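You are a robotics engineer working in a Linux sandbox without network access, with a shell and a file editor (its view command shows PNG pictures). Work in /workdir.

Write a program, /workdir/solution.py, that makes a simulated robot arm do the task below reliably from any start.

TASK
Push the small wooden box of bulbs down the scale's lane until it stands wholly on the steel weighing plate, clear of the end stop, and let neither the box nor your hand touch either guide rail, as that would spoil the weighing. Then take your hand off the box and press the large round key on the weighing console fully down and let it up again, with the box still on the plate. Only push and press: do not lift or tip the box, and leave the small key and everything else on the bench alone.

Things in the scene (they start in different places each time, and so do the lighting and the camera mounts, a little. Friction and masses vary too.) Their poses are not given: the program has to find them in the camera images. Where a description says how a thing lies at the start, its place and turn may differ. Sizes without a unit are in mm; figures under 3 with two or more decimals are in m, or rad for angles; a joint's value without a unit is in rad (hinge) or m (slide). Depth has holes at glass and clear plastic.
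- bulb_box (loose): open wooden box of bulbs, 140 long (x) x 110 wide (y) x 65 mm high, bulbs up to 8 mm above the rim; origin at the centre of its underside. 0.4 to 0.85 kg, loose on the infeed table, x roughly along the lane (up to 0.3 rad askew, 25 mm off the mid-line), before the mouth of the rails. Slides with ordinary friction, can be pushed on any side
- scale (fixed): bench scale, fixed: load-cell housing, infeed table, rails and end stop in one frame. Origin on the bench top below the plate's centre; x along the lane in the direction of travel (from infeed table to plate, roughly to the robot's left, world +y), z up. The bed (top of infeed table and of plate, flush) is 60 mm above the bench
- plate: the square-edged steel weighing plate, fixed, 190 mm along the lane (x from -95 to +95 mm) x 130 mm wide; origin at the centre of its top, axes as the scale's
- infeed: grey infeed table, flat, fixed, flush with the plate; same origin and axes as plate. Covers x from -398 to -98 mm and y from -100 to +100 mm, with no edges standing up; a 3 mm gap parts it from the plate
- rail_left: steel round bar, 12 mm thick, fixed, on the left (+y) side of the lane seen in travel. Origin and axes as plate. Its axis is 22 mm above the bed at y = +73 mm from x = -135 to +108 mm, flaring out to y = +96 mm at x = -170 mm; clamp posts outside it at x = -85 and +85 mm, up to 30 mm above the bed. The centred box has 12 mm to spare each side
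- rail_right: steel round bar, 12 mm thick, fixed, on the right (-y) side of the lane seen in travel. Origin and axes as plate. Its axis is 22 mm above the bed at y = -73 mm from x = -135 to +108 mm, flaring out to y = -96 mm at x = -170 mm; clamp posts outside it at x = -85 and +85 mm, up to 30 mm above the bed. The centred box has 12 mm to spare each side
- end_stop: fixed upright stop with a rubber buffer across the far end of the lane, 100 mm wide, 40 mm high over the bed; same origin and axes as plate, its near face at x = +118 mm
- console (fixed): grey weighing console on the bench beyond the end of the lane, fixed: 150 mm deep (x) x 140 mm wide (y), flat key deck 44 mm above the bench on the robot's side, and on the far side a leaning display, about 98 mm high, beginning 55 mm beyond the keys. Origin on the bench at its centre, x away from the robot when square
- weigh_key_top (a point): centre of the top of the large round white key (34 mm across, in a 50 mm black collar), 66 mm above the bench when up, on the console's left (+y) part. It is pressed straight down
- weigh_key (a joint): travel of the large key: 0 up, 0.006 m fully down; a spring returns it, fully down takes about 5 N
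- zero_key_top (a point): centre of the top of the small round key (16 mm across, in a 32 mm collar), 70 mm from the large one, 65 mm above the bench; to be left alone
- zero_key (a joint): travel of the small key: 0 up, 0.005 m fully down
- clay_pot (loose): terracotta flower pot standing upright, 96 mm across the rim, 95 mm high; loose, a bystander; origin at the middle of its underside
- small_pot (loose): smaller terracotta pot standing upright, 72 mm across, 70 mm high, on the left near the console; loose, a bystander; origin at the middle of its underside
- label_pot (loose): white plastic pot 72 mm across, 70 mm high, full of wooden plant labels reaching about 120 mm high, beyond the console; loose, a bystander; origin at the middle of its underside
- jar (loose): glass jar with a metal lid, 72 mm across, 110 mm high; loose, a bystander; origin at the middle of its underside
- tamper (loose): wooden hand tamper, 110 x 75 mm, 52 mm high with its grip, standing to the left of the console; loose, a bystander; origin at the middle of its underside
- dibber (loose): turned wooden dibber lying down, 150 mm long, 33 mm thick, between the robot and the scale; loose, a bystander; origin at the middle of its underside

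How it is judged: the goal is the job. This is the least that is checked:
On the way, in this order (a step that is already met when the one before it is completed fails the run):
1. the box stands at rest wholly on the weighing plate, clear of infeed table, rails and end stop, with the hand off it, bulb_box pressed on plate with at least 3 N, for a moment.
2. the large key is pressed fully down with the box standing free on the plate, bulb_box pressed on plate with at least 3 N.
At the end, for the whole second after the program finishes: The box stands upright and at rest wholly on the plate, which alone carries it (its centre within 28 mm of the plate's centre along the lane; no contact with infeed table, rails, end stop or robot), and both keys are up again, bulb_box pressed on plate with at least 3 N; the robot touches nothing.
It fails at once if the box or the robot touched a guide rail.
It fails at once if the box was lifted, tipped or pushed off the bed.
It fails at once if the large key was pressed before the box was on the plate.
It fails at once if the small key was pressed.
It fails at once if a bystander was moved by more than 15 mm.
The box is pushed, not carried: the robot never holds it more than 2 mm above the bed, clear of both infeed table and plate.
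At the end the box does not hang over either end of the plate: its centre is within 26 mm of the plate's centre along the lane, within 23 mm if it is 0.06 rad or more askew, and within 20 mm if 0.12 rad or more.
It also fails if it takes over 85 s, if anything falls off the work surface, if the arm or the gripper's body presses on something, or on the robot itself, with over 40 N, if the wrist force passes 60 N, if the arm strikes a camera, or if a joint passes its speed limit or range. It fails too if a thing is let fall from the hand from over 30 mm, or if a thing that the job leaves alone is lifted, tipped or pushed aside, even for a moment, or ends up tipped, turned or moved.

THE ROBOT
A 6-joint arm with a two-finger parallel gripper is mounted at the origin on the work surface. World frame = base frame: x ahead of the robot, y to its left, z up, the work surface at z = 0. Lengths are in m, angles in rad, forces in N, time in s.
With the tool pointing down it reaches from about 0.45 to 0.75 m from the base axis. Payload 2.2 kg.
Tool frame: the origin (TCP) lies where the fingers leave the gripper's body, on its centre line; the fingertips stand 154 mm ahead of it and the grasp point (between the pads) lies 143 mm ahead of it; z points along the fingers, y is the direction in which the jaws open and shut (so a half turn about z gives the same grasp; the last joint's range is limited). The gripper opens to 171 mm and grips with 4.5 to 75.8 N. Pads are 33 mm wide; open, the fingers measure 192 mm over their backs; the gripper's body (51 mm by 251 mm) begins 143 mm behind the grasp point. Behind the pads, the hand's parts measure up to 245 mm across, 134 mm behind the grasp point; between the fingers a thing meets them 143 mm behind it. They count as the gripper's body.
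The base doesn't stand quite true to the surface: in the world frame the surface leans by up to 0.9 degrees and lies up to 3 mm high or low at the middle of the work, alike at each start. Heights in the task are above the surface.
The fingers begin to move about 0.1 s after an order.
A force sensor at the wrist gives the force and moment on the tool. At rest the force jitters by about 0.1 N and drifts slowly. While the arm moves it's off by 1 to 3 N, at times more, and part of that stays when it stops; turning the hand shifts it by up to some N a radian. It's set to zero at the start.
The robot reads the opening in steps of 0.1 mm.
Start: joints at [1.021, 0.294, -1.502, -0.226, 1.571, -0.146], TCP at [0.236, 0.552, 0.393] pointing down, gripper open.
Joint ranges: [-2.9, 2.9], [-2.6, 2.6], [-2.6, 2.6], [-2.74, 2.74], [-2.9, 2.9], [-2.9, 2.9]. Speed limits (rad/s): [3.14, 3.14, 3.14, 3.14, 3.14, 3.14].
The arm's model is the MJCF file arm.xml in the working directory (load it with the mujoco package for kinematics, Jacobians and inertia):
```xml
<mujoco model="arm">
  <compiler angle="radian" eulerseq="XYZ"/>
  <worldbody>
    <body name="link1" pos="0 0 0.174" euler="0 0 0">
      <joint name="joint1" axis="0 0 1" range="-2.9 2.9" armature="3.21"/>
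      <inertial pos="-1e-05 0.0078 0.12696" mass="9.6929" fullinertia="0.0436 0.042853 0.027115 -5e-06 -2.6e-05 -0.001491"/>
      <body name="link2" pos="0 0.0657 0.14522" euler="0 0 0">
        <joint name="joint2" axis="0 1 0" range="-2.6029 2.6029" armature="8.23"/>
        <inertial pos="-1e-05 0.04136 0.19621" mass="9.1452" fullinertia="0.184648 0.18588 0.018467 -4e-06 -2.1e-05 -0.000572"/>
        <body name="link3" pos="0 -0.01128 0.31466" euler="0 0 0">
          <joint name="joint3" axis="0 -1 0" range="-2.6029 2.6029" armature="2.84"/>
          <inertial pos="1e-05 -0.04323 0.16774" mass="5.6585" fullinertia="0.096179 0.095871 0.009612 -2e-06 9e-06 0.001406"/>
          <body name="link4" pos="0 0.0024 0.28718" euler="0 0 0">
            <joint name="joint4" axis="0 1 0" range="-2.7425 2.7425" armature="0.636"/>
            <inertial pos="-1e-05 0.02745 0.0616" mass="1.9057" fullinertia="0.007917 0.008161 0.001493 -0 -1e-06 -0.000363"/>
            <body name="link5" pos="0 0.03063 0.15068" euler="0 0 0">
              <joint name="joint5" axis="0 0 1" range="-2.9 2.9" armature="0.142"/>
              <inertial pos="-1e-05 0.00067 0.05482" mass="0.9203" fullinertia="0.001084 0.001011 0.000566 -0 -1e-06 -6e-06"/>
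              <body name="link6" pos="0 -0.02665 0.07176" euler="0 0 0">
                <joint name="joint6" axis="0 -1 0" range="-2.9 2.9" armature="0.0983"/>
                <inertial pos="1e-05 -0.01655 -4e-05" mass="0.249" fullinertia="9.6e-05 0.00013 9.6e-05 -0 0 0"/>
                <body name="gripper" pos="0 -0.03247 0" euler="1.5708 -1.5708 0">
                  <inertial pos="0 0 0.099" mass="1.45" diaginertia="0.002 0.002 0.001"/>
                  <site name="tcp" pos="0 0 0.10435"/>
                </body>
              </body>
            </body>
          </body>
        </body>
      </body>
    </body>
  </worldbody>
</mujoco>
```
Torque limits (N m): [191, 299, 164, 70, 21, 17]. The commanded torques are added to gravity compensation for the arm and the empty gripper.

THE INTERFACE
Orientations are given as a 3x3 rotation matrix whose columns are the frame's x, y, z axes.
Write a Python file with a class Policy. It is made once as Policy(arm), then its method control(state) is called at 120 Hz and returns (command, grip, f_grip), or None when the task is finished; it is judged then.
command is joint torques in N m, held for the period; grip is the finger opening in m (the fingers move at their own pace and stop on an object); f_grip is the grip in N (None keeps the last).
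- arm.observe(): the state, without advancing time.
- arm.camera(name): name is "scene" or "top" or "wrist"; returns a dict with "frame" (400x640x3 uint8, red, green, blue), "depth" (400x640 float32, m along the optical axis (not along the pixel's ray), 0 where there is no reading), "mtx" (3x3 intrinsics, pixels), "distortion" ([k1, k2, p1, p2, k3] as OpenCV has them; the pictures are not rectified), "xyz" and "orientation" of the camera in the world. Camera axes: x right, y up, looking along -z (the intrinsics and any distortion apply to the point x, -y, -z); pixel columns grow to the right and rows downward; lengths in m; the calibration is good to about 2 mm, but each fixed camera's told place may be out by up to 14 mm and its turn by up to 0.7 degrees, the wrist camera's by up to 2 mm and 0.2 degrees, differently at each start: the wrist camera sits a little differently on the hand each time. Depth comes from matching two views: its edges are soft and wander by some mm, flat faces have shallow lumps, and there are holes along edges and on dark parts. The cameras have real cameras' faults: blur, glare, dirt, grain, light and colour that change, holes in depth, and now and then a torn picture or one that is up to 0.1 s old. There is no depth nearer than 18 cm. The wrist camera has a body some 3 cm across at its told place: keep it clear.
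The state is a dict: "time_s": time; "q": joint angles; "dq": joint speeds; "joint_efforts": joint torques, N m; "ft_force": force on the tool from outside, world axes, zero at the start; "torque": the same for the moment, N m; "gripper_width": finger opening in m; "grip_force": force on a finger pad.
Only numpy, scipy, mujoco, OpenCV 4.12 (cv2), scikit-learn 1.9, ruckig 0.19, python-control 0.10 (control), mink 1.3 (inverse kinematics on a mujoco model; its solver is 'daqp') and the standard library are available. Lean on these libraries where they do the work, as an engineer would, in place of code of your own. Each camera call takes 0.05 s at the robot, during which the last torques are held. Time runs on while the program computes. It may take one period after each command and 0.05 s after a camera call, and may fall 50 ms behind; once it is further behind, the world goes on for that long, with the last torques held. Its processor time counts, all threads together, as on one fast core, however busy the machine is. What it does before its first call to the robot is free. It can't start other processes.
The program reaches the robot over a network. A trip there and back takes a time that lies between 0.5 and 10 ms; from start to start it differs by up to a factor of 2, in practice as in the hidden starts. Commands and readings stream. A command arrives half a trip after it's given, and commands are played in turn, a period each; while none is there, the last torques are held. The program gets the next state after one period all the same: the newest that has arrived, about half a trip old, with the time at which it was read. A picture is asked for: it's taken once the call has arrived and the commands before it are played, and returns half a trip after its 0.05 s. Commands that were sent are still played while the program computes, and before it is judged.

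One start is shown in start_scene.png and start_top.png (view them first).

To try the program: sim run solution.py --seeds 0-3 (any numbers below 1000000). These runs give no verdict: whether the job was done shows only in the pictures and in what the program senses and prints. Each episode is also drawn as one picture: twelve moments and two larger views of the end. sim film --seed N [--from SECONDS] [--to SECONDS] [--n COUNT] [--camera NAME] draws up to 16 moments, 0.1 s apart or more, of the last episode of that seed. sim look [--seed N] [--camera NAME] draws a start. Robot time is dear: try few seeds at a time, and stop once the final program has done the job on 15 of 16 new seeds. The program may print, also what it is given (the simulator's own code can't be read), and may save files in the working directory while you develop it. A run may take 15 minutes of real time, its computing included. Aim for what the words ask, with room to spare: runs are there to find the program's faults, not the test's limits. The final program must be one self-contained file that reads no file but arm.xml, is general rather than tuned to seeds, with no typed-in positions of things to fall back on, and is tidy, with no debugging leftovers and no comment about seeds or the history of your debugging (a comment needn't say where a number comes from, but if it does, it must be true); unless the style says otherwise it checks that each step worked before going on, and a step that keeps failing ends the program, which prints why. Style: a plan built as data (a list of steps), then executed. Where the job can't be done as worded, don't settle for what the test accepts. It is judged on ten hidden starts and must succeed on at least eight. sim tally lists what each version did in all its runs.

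View /workdir/start_scene.png

View /workdir/start_top.png

```bash
cd /workdir; ls -la; cat arm.xml; sim --help; nproc; python -V
```

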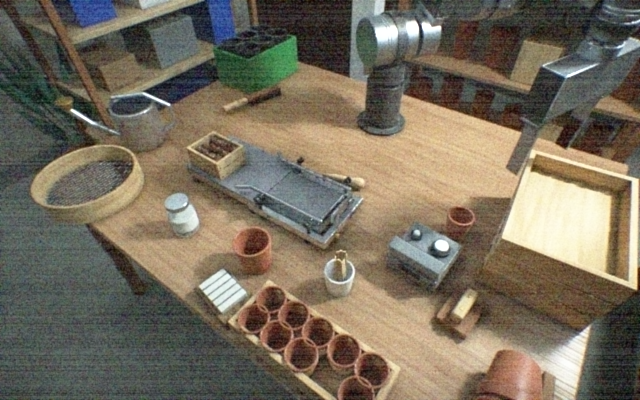

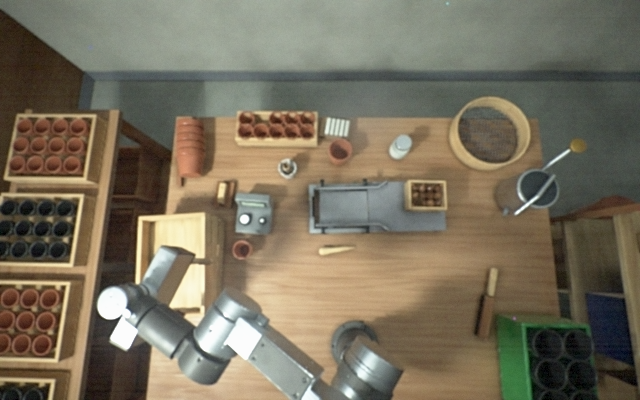

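```text
total 856
drwxr-xr-x  3 agent agent   4096 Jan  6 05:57 .
drwxr-xr-x 23 root  root    4096 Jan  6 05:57 ..
-rw-r--r--  1 agent agent   2104 Jan  1  1970 arm.xml
drwxr-xr-x  2 agent agent   4096 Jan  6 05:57 pics
-rw-r--r--  1 agent agent 480852 Jan  1  1970 start_scene.png
-rw-r--r--  1 agent agent 373321 Jan  1  1970 start_top.png
<mujoco model="arm">
  <compiler angle="radian" eulerseq="XYZ"/>
  <worldbody>
    <body name="link1" pos="0 0 0.174" euler="0 0 0">
      <joint name="joint1" axis="0 0 1" range="-2.9 2.9" armature="3.21"/>
      <inertial pos="-1e-05 0.0078 0.12696" mass="9.6929" fullinertia="0.0436 0.042853 0.027115 -5e-06 -2.6e-05 -0.001491"/>
      <body name="link2" pos="0 0.0657 0.14522" euler="0 0 0">
        <joint name="joint2" axis="0 1 0" range="-2.6029 2.6029" armature="8.23"/>
        <inertial pos="-1e-05 0.04136 0.19621" mass="9.1452" fullinertia="0.184648 0.18588 0.018467 -4e-06 -2.1e-05 -0.000572"/>
        <body name="link3" pos="0 -0.01128 0.31466" euler="0 0 0">
          <joint name="joint3" axis="0 -1 0" range="-2.6029 2.6029" armature="2.84"/>
          <inertial pos="1e-05 -0.04323 0.16774" mass="5.6585" fullinertia="0.096179 0.095871 0.009612 -2e-06 9e-06 0.001406"/>
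          <body name="link4" pos="0 0.0024 0.28718" euler="0 0 0">
            <joint name="joint4" axis="0 1 0" range="-2.7425 2.7425" armature="0.636"/>
            <inertial pos="-1e-05 0.02745 0.0616" mass="1.9057" fullinertia="0.007917 0.008161 0.001493 -0 -1e-06 -0.000363"/>
            <body name="link5" pos="0 0.03063 0.15068" euler="0 0 0">
              <joint name="joint5" axis="0 0 1" range="-2.9 2.9" armature="0.142"/>
              <inertial pos="-1e-05 0.00067 0.05482" mass="0.9203" fullinertia="0.001084 0.001011 0.000566 -0 -1e-06 -6e-06"/>
              <body name="link6" pos="0 -0.02665 0.07176" euler="0 0 0">
                <joint name="joint6" axis="0 -1 0" range="-2.9 2.9" armature="0.0983"/>
                <inertial pos="1e-05 -0.01655 -4e-05" mass="0.249" fullinertia="9.6e-05 0.00013 9.6e-05 -0 0 0"/>
                <body name="gripper" pos="0 -0.03247 0" euler="1.5708 -1.5708 0">
                  <inertial pos="0 0 0.099" mass="1.45" diaginertia="0.002 0.002 0.001"/>
                  <site name="tcp" pos="0 0 0.10435"/>
                </body>
              </body>
            </body>
          </body>
        </body>
      </body>
    </body>
  </worldbody>
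</mujoco>usage: sim [-h] {run,look,film,tally} ...

positional arguments:
  {run,look,film,tally}

options:
  -h, --help            show this help message and exit
4
Python 3.13.15
```

```bash
cd /workdir; for c in run look film tally; do sim $c --help; done; ls pics; sim tally; python -c "import matplotlib; print(matplotlib.__version__)"; pip list 2>/dev/null
```

```bash
cd /workdir; sim look --seed 1 --camera wrist; sim look --seed 1 --camera top;sim look --seed 2 --camera scene; ls pics
```

```text
usage: sim run [-h] [--seeds SEEDS] [--film] program

positional arguments:
  program

options:
  -h, --help     show this help message and exit
  --seeds SEEDS
  --film
usage: sim look [-h] [--seed SEED] [--camera CAMERA]

options:
  -h, --help       show this help message and exit
  --seed SEED
  --camera CAMERA
usage: sim film [-h] [--seed SEED] [--from START] [--to STOP] [--n N]
                [--camera CAMERA]

options:
  -h, --help       show this help message and exit
  --seed SEED
  --from START
  --to STOP
  --n N
  --camera CAMERA
usage: sim tally [-h] [program]

positional arguments:
  program

options:
  -h, --help  show this help message and exit
no runs yet
3.11.2
```

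```text
picture: /workdir/pics/look_1.png
picture: /workdir/pics/look_2.png
picture: /workdir/pics/look_3.png
look_1.png
look_2.png
look_3.png
```

View /workdir/pics/look_1.png

View /workdir/pics/look_2.png

View /workdir/pics/look_3.png

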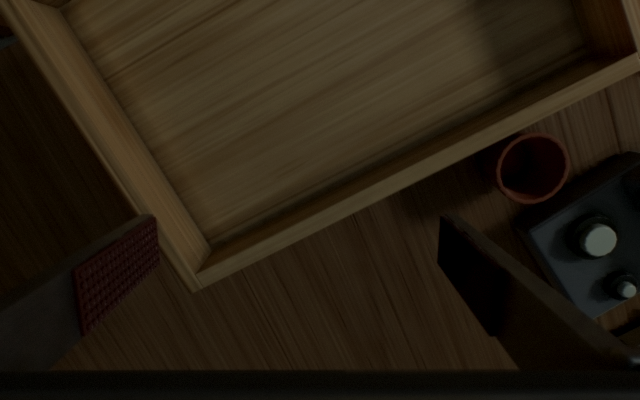

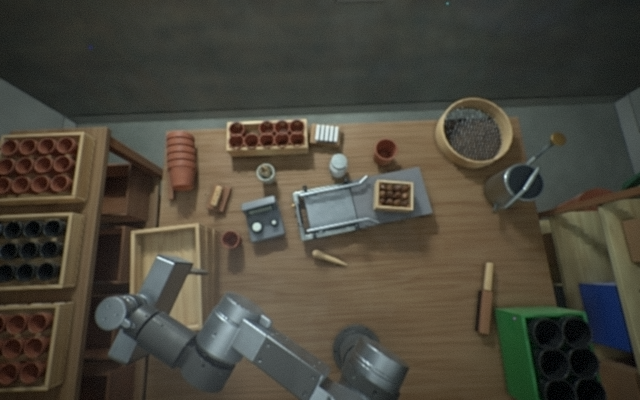

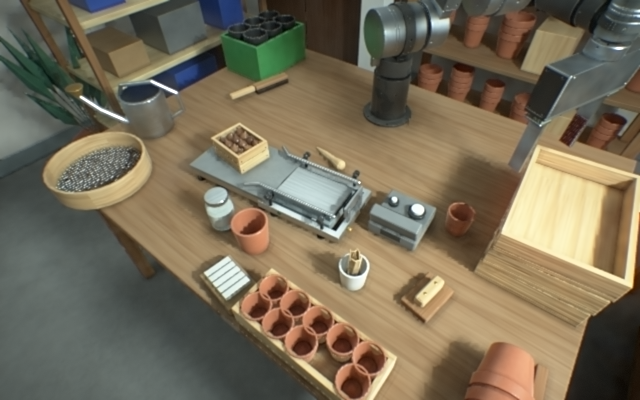

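```bash
cd /workdir; mkdir -p dev data; cat > dev/grab.py <<'E'
import numpy as np, pickle, time
class Policy:
    def __init__(s, arm):
        s.arm=arm; s.n=0
    def control(s, st):
        s.n+=1
        if s.n==1:
            d={'st':st}
            for c in ('top','scene','wrist'):
                d[c]=[s.arm.camera(c) for _ in range(3)]
            d['st2']=s.arm.observe()
            fn='/workdir/data/grab_%d.pkl'%(time.time()*1000)
            pickle.dump(d,open(fn,'wb')); print(fn, st, d['st2'])
            for c in ('top','scene','wrist'):
                print(c,{k:v for k,v in d[c][0].items() if k not in('frame','depth')})
            return np.zeros(6),0.171,None
        return None
E
sim run dev/grab.py --seeds 0-2; ls data
```

```text
seed 0: ran (1.79 s)
  peaks (forces smoothed over 0.04 s; joint_speed as a share of its limit): {'wrist_N': 2.99, 'joint_speed': 0.04}
  printed:
    /workdir/data/grab_1799215084799.pkl {'time_s': 0.0, 'q': array([ 1.02065921,  0.30243094, -1.51282417, -0.21983141,  1.57081216,
           -0.14634918]), 'dq': array([ 3.78174574e-04, -2.18496472e-04, -7.63338409e-04, -3.16421760e-04,
           -6.29911759e-04, -2.52149711e-05]), 'joint_efforts': array([ 1.27163594e-01, -4.44387421e+01,  2.85438981e+01, -6.73698398e+00,
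           -4.47591400e-03,  8.55156623e-03]), 'ft_force': array([0., 0., 0.]), 'torque': array([-8.88671063e-05, -1.25038858e-03,  7.56373053e-04]), 'grip_force': 0.0, 'gripper_width': 0.171397} {'time_s': 0.4833, 'q': array([ 1.0206691 ,  0.30233558, -1.51272851, -0.21994663,  1.57078634,
           -0.14629552]), 'dq': array([0.00028951, 0.00031326, 0.00062708, 0.00032832, 0.00025433,
           0.00071917]), 'joint_efforts': array([ 1.37555543e-01, -4.29061296e+01,  2.80439989e+01, -6.67988567e+00,
            1.29293944e-02,  2.78143851e-02]), 'ft_force': array([ 0.06204302, -0.19974452,  0.08017803]), 'torque': array([0.00652674, 0.00521483, 0.00367737]), 'grip_force': 0.0, 'gripper_width': 0.171397}
    top {'mtx': array([[291.31111111,   0.        , 319.65555556],
           [  0.        , 291.31111111, 205.47777778],
           [  0.        ,   0.        ,   1.        ]]), 'distortion': array([0., 0., 0., 0., 0.]), 'xyz': array([0.3272271 , 0.10966399, 1.19196462]), 'orientation': array([[-0.03168658,  0.97847368, -0.20392452],
           [-0.99946715, -0.03261827, -0.00120839],
           [-0.00783405,  0.20377757,  0.97898587]])}
    scene {'mtx': array([[366.47777778,   0.        , 319.5       ],
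           [  0.        , 366.47777778, 199.5       ],
           [  0.        ,   0.        ,   1.        ]]), 'distortion': array([-0.05,  0.06,  0.  ,  0.  ,  0.  ]), 'xyz': array([1.07651513, 0.53837419, 0.8371036 ]), 'orientation': array([[-0.6191424 , -0.58307624,  0.52600835],
           [ 0.78512687, -0.47280258,  0.4000419 ],
           [ 0.01544318,  0.66066619,  0.75052095]])}
    wrist {'mtx': array([[406.37222222,   0.        , 323.26111111],
           [  0.        , 406.37222222, 197.55555556],
           [  0.        ,   0.        ,   1.        ]]), 'distortion': array([0., 0., 0., 0., 0.]), 'xyz': array([0.27985601, 0.61962529, 0.46325672]), 'orientation': array([[ 0.91959622,  0.37970979,  0.10081307],
           [-0.39284896,  0.89107675,  0.2272706 ],
           [-0.00353531, -0.2486015 ,  0.9685994 ]])}
seed 1: ran (1.78 s)
  peaks (forces smoothed over 0.04 s; joint_speed as a share of its limit): {'wrist_N': 2.98, 'joint_speed': 0.04}
  printed:
    /workdir/data/grab_1799215083857.pkl {'time_s': 0.0, 'q': array([ 1.0206819 ,  0.30245173, -1.51285581, -0.219854  ,  1.57081856,
           -0.14628917]), 'dq': array([-1.41882612e-04,  1.48107574e-04, -6.52419176e-04, -3.47266242e-05,
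            8.17245056e-04,  6.30977768e-04]), 'joint_efforts': array([ 1.31763534e-01, -4.44665579e+01,  2.85543968e+01, -6.73383381e+00,
            1.89643576e-02,  1.98201617e-02]), 'ft_force': array([0., 0., 0.]), 'torque': array([0.01449271, 0.00966125, 0.00546101]), 'grip_force': 0.0, 'gripper_width': 0.171397} {'time_s': 0.475, 'q': array([ 1.02064387,  0.30233858, -1.51273739, -0.21994541,  1.57081685,
           -0.14629289]), 'dq': array([ 0.00033767,  0.0007165 ,  0.00021551,  0.00042672, -0.00095605,
            0.00024915]), 'joint_efforts': array([ 1.50811844e-01, -4.29117211e+01,  2.80173526e+01, -6.65432532e+00,
           -1.86675725e-02,  1.31615607e-02]), 'ft_force': array([0.01920751, 0.11395517, 0.20174828]), 'torque': array([ 0.00427062, -0.01811183,  0.01206471]), 'grip_force': 0.0, 'gripper_width': 0.171397}
    top {'mtx': array([[291.31111111,   0.        , 319.65555556],
           [  0.        , 291.31111111, 205.47777778],
           [  0.        ,   0.        ,   1.        ]]), 'distortion': array([0., 0., 0., 0., 0.]), 'xyz': array([0.29888306, 0.12286229, 1.20728811]), 'orientation': array([[-0.04061219,  0.97652439, -0.21154375],
           [-0.99900245, -0.04361908, -0.00956502],
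           [-0.01856782,  0.21094426,  0.97732172]])}
    scene {'mtx': array([[366.47777778,   0.        , 319.5       ],
           [  0.        , 366.47777778, 199.5       ],
           [  0.        ,   0.        ,   1.        ]]), 'distortion': array([-0.05,  0.06,  0.  ,  0.  ,  0.  ]), 'xyz': array([1.08333733, 0.51725968, 0.79254566]), 'orientation': array([[-0.59195592, -0.59767743,  0.54071239],
           [ 0.80591907, -0.44651194,  0.38874355],
           [ 0.00909129,  0.66588947,  0.74599502]])}
    wrist {'mtx': array([[406.37222222,   0.        , 323.26111111],
           [  0.        , 406.37222222, 197.55555556],
           [  0.        ,   0.        ,   1.        ]]), 'distortion': array([0., 0., 0., 0., 0.]), 'xyz': array([0.27985499, 0.61962657, 0.46326338]), 'orientation': array([[ 0.91959672,  0.37971042,  0.10080607],
           [-0.39284778,  0.89108029,  0.22725875],
           [-0.00353379, -0.24858784,  0.96860291]])}
seed 2: ran (1.78 s)
  peaks (forces smoothed over 0.04 s; joint_speed as a share of its limit): {'wrist_N': 2.98, 'joint_speed': 0.04}
  printed:
    /workdir/data/grab_1799215083756.pkl {'time_s': 0.0, 'q': array([ 1.02071244,  0.30245251, -1.51284122, -0.21983353,  1.57079388,
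           -0.14627097]), 'dq': array([-0.00023567, -0.00032143,  0.00046802,  0.00026791,  0.00045284,
           -0.0005782 ]), 'joint_efforts': array([ 1.27239797e-01, -4.44852560e+01,  2.85430691e+01, -6.73740685e+00,
           -2.55115325e-03, -1.52131850e-02]), 'ft_force': array([0., 0., 0.]), 'torque': array([-0.00022248,  0.00210547,  0.00158772]), 'grip_force': 0.0, 'gripper_width': 0.171397} {'time_s': 0.475, 'q': array([ 1.02064211,  0.3023672 , -1.51269653, -0.21994593,  1.57082746,
           -0.14632251]), 'dq': array([ 1.37262611e-05, -7.74161826e-05,  1.74008878e-05, -2.43681491e-04,
            2.14596358e-04, -1.21261259e-04]), 'joint_efforts': array([ 1.03675358e-01, -4.29212860e+01,  2.80194084e+01, -6.63474830e+00,
           -2.96516501e-02, -4.37164234e-02]), 'ft_force': array([0.18240623, 0.10440145, 0.33567049]), 'torque': array([ 0.00332931, -0.01008377,  0.00340169]), 'grip_force': 0.0, 'gripper_width': 0.171397}
    top {'mtx': array([[291.31111111,   0.        , 319.65555556],
           [  0.        , 291.31111111, 205.47777778],
           [  0.        ,   0.        ,   1.        ]]), 'distortion': array([0., 0., 0., 0., 0.]), 'xyz': array([0.31710611, 0.13543285, 1.22323255]), 'orientation': array([[-0.11140352,  0.97124427, -0.21041345],
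           [-0.9937622 , -0.10996176,  0.01857712],
           [-0.00509451,  0.21117049,  0.97743597]])}
    scene {'mtx': array([[366.47777778,   0.        , 319.5       ],
           [  0.        , 366.47777778, 199.5       ],
           [  0.        ,   0.        ,   1.        ]]), 'distortion': array([-0.05,  0.06,  0.  ,  0.  ,  0.  ]), 'xyz': array([1.09274366, 0.55247719, 0.81414699]), 'orientation': array([[-0.61636398, -0.5876125 ,  0.52422037],
           [ 0.78740121, -0.45167228,  0.4195134 ],
           [-0.00973551,  0.6713447 ,  0.74108131]])}
    wrist {'mtx': array([[406.37222222,   0.        , 323.26111111],
           [  0.        , 406.37222222, 197.55555556],
           [  0.        ,   0.        ,   1.        ]]), 'distortion': array([0., 0., 0., 0., 0.]), 'xyz': array([0.2798541 , 0.61962749, 0.46326246]), 'orientation': array([[ 0.91959672,  0.37971042,  0.10080607],
           [-0.39284778,  0.89108029,  0.22725875],
           [-0.00353379, -0.24858784,  0.96860291]])}
seed 0 drawn, picture: /workdir/pics/film_3_0.png
seed 1 drawn, picture: /workdir/pics/film_3_1.png
seed 2 drawn, picture: /workdir/pics/film_3_2.png
3 run
grab_1799215083756.pkl
grab_1799215083857.pkl
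grab_1799215084799.pkl
```

```bash
cd /workdir; cat > dev/common.py <<'E'
import numpy as np, cv2, pickle, glob
import matplotlib; matplotlib.use('Agg'); import matplotlib.pyplot as plt
def cloud(im):
    h,w=im['depth'].shape
    uv=np.stack(np.meshgrid(np.arange(w),np.arange(h)),-1).reshape(-1,1,2).astype(np.float64)
    n=cv2.undistortPoints(uv,im['mtx'],im['distortion']).reshape(h,w,2)
    d=im['depth']
    p=np.stack([n[...,0]*d,-n[...,1]*d,-d],-1)
    P=p@im['orientation'].T+im['xyz']
    P[d==0]=np.nan
    return P
E
cat > dev/v1.py <<'E'
from common import *
import mujoco
fs=sorted(glob.glob('../data/grab*'))
fig,ax=plt.subplots(3,3,figsize=(21,13))
for i,f in enumerate(fs):
    d=pickle.load(open(f,'rb'))
    for j,c in enumerate(('top','scene')):
        P=cloud(d[c][0]).reshape(-1,3)
        m=(P[:,0]>.2)&(P[:,0]<.9)&(abs(P[:,1]-.1)<.6)
        ax[i,j].scatter(-P[m,1],P[m,0],c=P[m,2],s=6,vmin=-.02,vmax=.14,cmap='turbo');ax[i,j].set_aspect(1)
    ax[i,2].imshow(cloud(d['wrist'][0])[...,2],vmin=-.02,vmax=.3,cmap='turbo')
plt.tight_layout();plt.savefig('../pics/v.png',dpi=90)
m=mujoco.MjModel.from_xml_path('../arm.xml');D=mujoco.MjData(m);D.qpos[:]=d['st2']['q'];mujoco.mj_forward(m,D)
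R=D.site_xmat[0].reshape(3,3);p=D.site_xpos[0];print(p,R)
w=d['wrist'][-1];print(R.T@(w['xyz']-p),R.T@w['orientation'])
P=cloud(w);T=(P-p)@R
np.set_printoptions(precision=3,suppress=True)
E
cd dev; python v1.py
```

View /workdir/pics/v.png

View /workdir/pics/film_3_0.png

```text
[0.23429201 0.54930225 0.38132376] [[ 0.39279511  0.91953819 -0.0127086 ]
 [ 0.91931121 -0.39298472 -0.02073448]
 [-0.02406043 -0.00353875 -0.99970424]]
[ 0.08057443  0.01397443 -0.08393283] [[ 1.44382882e-04  9.74301195e-01  2.25249109e-01]
 [ 9.99999990e-01 -1.39545086e-04 -3.73983107e-05]
 [-5.00481259e-06  2.25249112e-01 -9.74301205e-01]]
```

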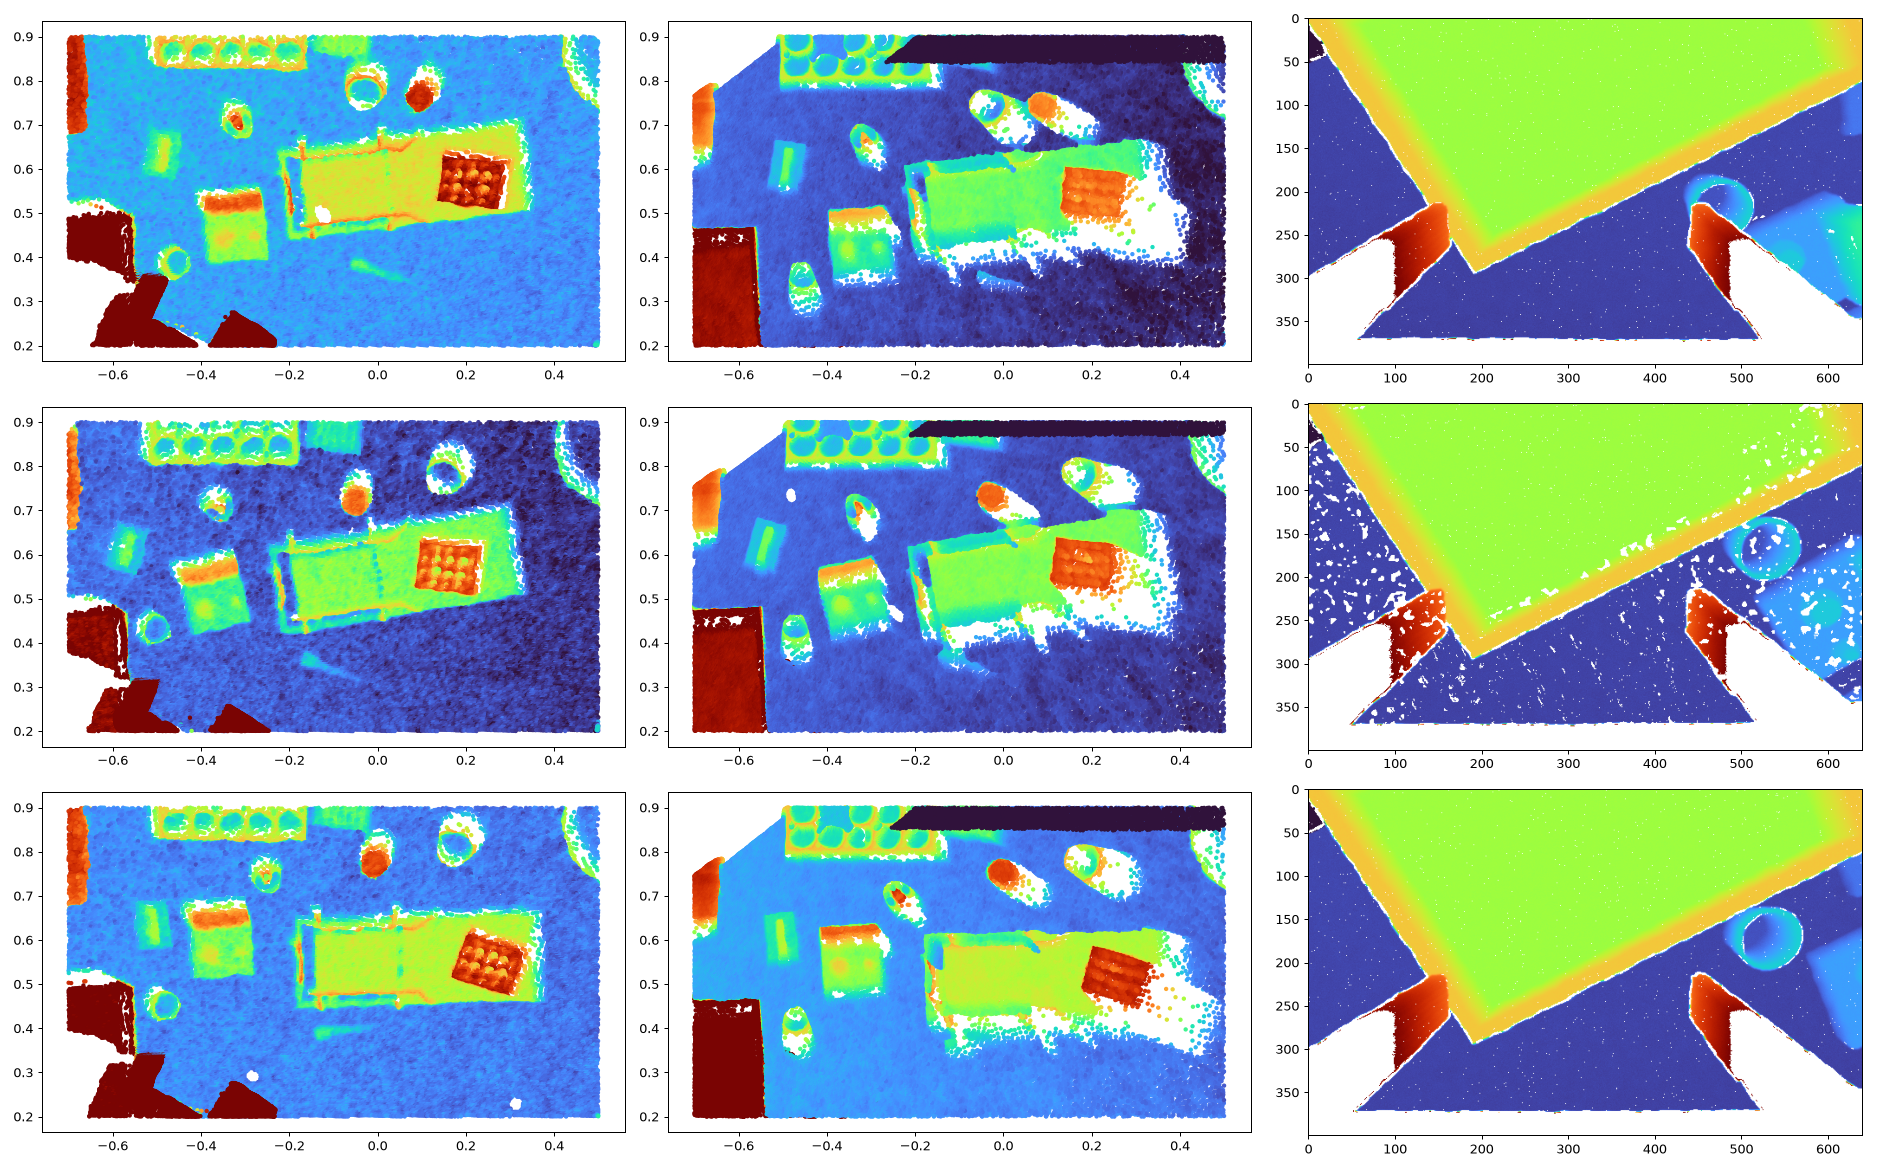

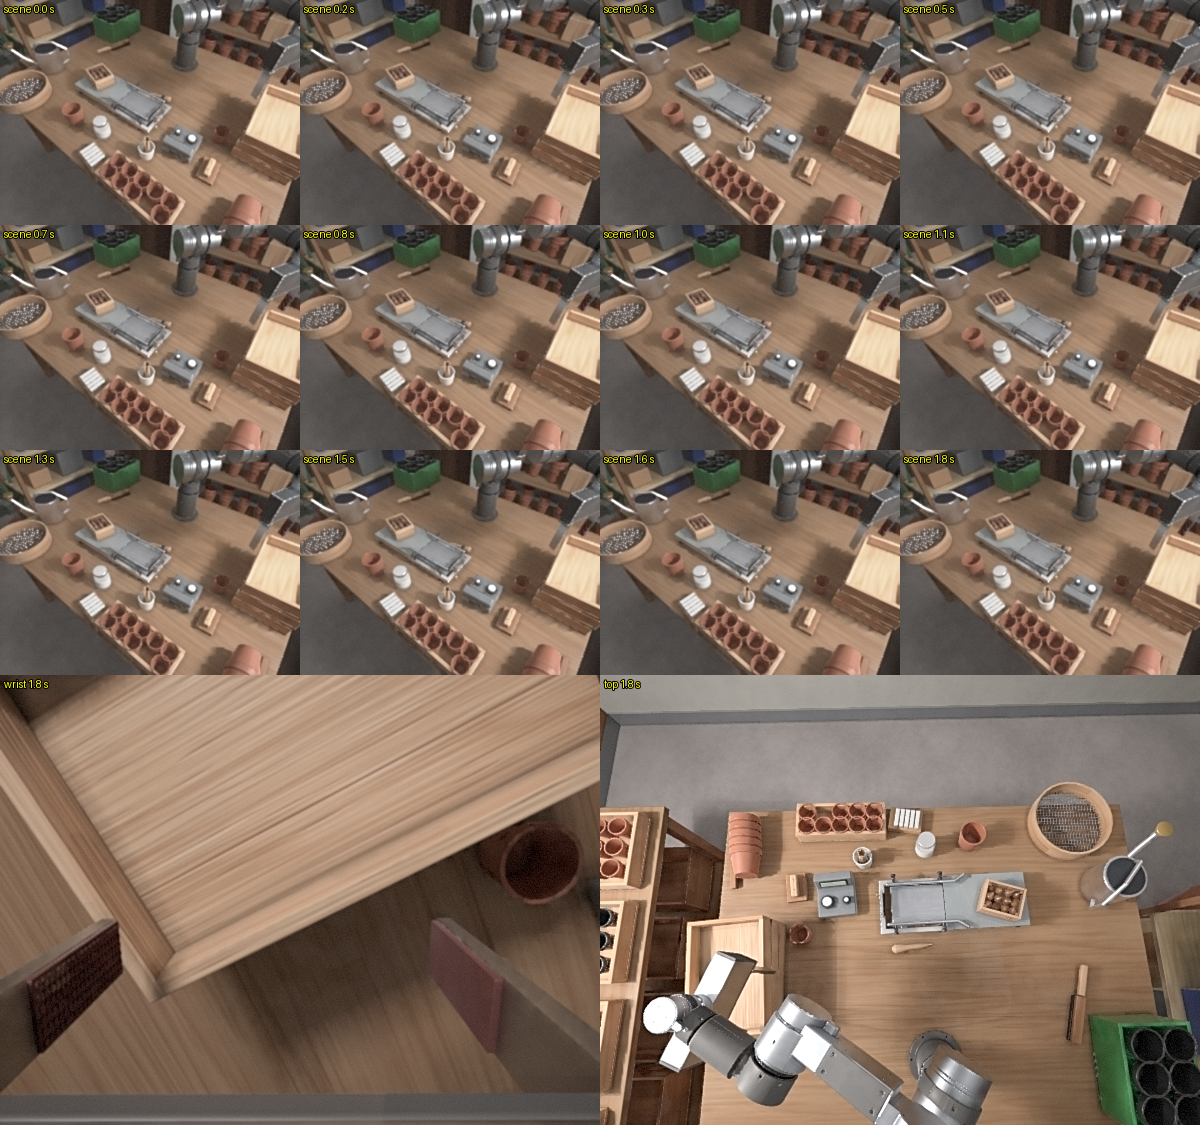

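```bash
cd /workdir; cat > dev/base.py <<'E'
import cv2, mink, mujoco, numpy as np
from ruckig import InputParameter, Ruckig, Trajectory
from scipy.spatial.transform import Rotation
DT=1/120
TIP=0.154
def down(yaw):
    c,s=np.cos(yaw),np.sin(yaw)
    return np.array([[c,s,0],[s,-c,0],[0,0,-1.]])
def cloud(im,step=1):
    d=im['depth'][::step,::step]
    v,u=np.nonzero(d>0)
    n=cv2.undistortPoints(np.c_[u,v].astype(np.float32)[:,None]*step,im['mtx'],im['distortion'])[:,0]
    p=np.c_[n[:,0],-n[:,1],-np.ones(len(n))]*d[v,u][:,None]
    return p@im['orientation'].T+im['xyz']
def fit_plane(P,z0,bands):
    c=np.array([0,0,z0]);A=np.c_[P[:,:2],np.ones(len(P))]
    for b in bands:
        m=abs(A@c-P[:,2])<b
        c=np.linalg.lstsq(A[m],P[m,2],rcond=None)[0]
    return c
def raster(P,lo,hi,cell):
    n=np.ceil((np.array(hi)-lo)/cell).astype(int)
    ij=np.floor((P[:,:2]-lo)/cell).astype(int)
    m=((ij>=0)&(ij<n)).all(1);k=ij[m,1]*n[0]+ij[m,0]
    c=np.bincount(k,minlength=n.prod());s=np.bincount(k,P[m,2],n.prod())
    return (s/np.maximum(c,1)).reshape(n[::-1]).astype(np.float32),(c>0).reshape(n[::-1]).astype(np.float32)
def rot2(a): return np.array([[np.cos(a),-np.sin(a)],[np.sin(a),np.cos(a)]])
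def match(P,shape,lo,hi,yaws,cell,cap):
    gx,gy=np.meshgrid(*[np.arange(lo[i]+cell/2,hi[i],cell) for i in (0,1)])
    T=shape(gx,gy);W=np.isfinite(T).astype(np.float32);T=np.nan_to_num(T).astype(np.float32)
    best=(np.inf,)
    for a in yaws:
        Q=np.c_[P[:,:2]@rot2(a),np.clip(P[:,2],0,cap)]
        o=Q[:,:2].min(0)
        H,V=raster(Q,o,Q[:,:2].max(0),cell)
        cc=lambda a,b:cv2.matchTemplate(a,b,cv2.TM_CCORR)
        n=cc(V,W)
        e=(cc(H*H,W)-2*cc(H,T)+cc(V,T*T)+(W.sum()-n)*(cap/3)**2)/W.sum()
        v,_,ij,_=cv2.minMaxLoc(e)
        if v<best[0]: best=(v,rot2(a)@(o+np.array(ij)*cell-lo),a)
    return np.r_[best[1],best[2]],np.sqrt(best[0])
def scale_shape(x,y):
    T=np.zeros(x.shape)
    T[(x>-.41)&(x<.15)&(abs(y)<.11)]=np.nan
    T[(x>-.398)&(x<-.098)&(abs(y)<.1)]=.06
    T[(x>-.1)&(x<.095)&(abs(y)<.075)]=.06
    T[(x>.118)&(x<.13)&(abs(y)<.05)]=.06
    return T
def console_shape(x,y):
    T=np.zeros(x.shape)
    T[(abs(x)<.075)&(abs(y)<.07)]=.044
    T[(x>.03)&(x<.075)&(abs(y)<.065)]=.085
    return T
def coarse(im):
    P=cloud(im)
    P=P[(P[:,0]>.25)&(P[:,0]<.85)&(abs(P[:,1])<.65)&(abs(P[:,2])<.17)]
    c=fit_plane(P[::5],np.median(P[:,2]),(.025,.012,.008,.006))
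    P[:,2]-=P[:,:2]@c[:2]+c[2]
    s,e=match(P,scale_shape,(-.425,-.125),(.165,.125),np.pi/2+np.arange(-.45,.46,.03),.006,.06)
    L=(P[:,:2]-s[:2])@rot2(s[2])
    k,e2=match(P[(L[:,0]>.15)&(L[:,0]<.55)&(abs(L[:,1])<.3)],console_shape,(-.095,-.09),(.095,.09),np.arange(-.6,.61,.06),.006,.1)
    return s,e,k,e2
class Arm:
    def __init__(s):
        s.m=mujoco.MjModel.from_xml_path('arm.xml');s.d=mujoco.MjData(s.m)
        s.cfg=mink.Configuration(s.m);s.task=mink.FrameTask('tcp','site',1.,.3)
        s.lim=[mink.ConfigurationLimit(s.m)]
        s.I=np.zeros(6);s.M=np.zeros((6,6))
    def fk(s,q):
        s.d.qpos[:]=q;mujoco.mj_kinematics(s.m,s.d);R=s.d.site_xmat[0].reshape(3,3).copy()
        return s.d.site_xpos[0]+TIP*R[:,2],R
    def start(s,q):
        s.q=q.copy();s.dq=np.zeros(6);s.ddq=np.zeros(6);s.cfg.update(q);s.p,s.R=s.fk(q)
    def aim(s,p,R):
        s.task.set_target(mink.SE3.from_rotation_and_translation(mink.SO3.from_matrix(R),p-TIP*R[:,2]))
        for _ in range(2):
            s.cfg.integrate_inplace(mink.solve_ik(s.cfg,[s.task],DT,'daqp',1e-9,limits=s.lim),DT)
        q=s.cfg.q;dq=(q-s.q)/DT;s.ddq=(dq-s.dq)/DT;s.q,s.dq=q,dq;s.p,s.R=p,R
    def torque(s,st):
        s.d.qpos[:]=st['q'];s.d.qvel[:]=s.dq;s.m.opt.gravity[:]=0;mujoco.mj_forward(s.m,s.d)
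        w=18.
        e=s.q-1.5*DT*s.dq-st['q'];de=s.dq-DT*s.ddq-st['dq']
        s.I+=e*DT*5
        a=s.ddq+w*w*(e+s.I)+2*.9*w*de
        t=np.zeros(6);mujoco.mj_mulM(s.m,s.d,t,a)
        return t+s.d.qfrc_bias
    def move(s,p,R,v=.35,a=.8,wv=1.2):
        p0,R0=s.p,s.R;rv=Rotation.from_matrix(R@R0.T).as_rotvec()
        L=max(np.linalg.norm(p-p0),np.linalg.norm(rv)*v/wv,1e-4)
        i=InputParameter(1);i.target_position=[L];i.max_velocity=[v];i.max_acceleration=[a];i.max_jerk=[a*6]
        tr=Trajectory(1);Ruckig(1).calculate(i,tr)
        for t in np.arange(DT,tr.duration+3*DT,DT):
            u=tr.at_time(min(t,tr.duration))[0][0]/L
            s.aim(p0+u*(p-p0),Rotation.from_rotvec(u*rv).as_matrix()@R0);yield
E
cat > dev/t1.py <<'E'
import sys;sys.path.insert(0,'dev')
from base import *
import glob,pickle,time
for f in sorted(glob.glob('data/grab*')):
    d=pickle.load(open(f,'rb'));t=time.process_time();print(coarse(d['top'][0]),time.process_time()-t)
A=Arm();A.start(d['st']['q']);t=time.process_time();n=0
for _ in A.move(np.array([.55,0,.2]),down(1.57)): A.torque(d['st']);n+=1
print(n,(time.process_time()-t)/n,A.q,A.fk(A.q))
E
python dev/t1.py
```

```text
(array([0.55111846, 0.07505512, 1.69079633]), np.float64(0.008609681726880217), array([0.46979476, 0.31909989, 0.12      ]), np.float64(0.015445649402942524)) 0.5891401570000001
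(array([0.53710048, 0.09330225, 1.75079633]), np.float64(0.007943112103825221), array([0.50567747, 0.36815951, 0.18      ]), np.float64(0.016824235229050126)) 0.5500537219999999
(array([0.54427325, 0.04942246, 1.60079633]), np.float64(0.0081349508137363), array([0.59516032, 0.35072498, 0.06      ]), np.float64(0.017028452243973126)) 0.559861411
292 0.0002549560205479449 [-0.15967775  0.17851707 -1.790681   -0.39840537  1.57079691 -1.72968142] (array([ 5.50000000e-01, -8.71168792e-17,  2.00000000e-01]), array([[ 7.96326711e-04,  9.99999683e-01, -1.25030666e-19],
       [ 9.99999683e-01, -7.96326711e-04, -3.14018467e-16],
       [-3.14018467e-16,  1.25030666e-19, -1.00000000e+00]]))
```

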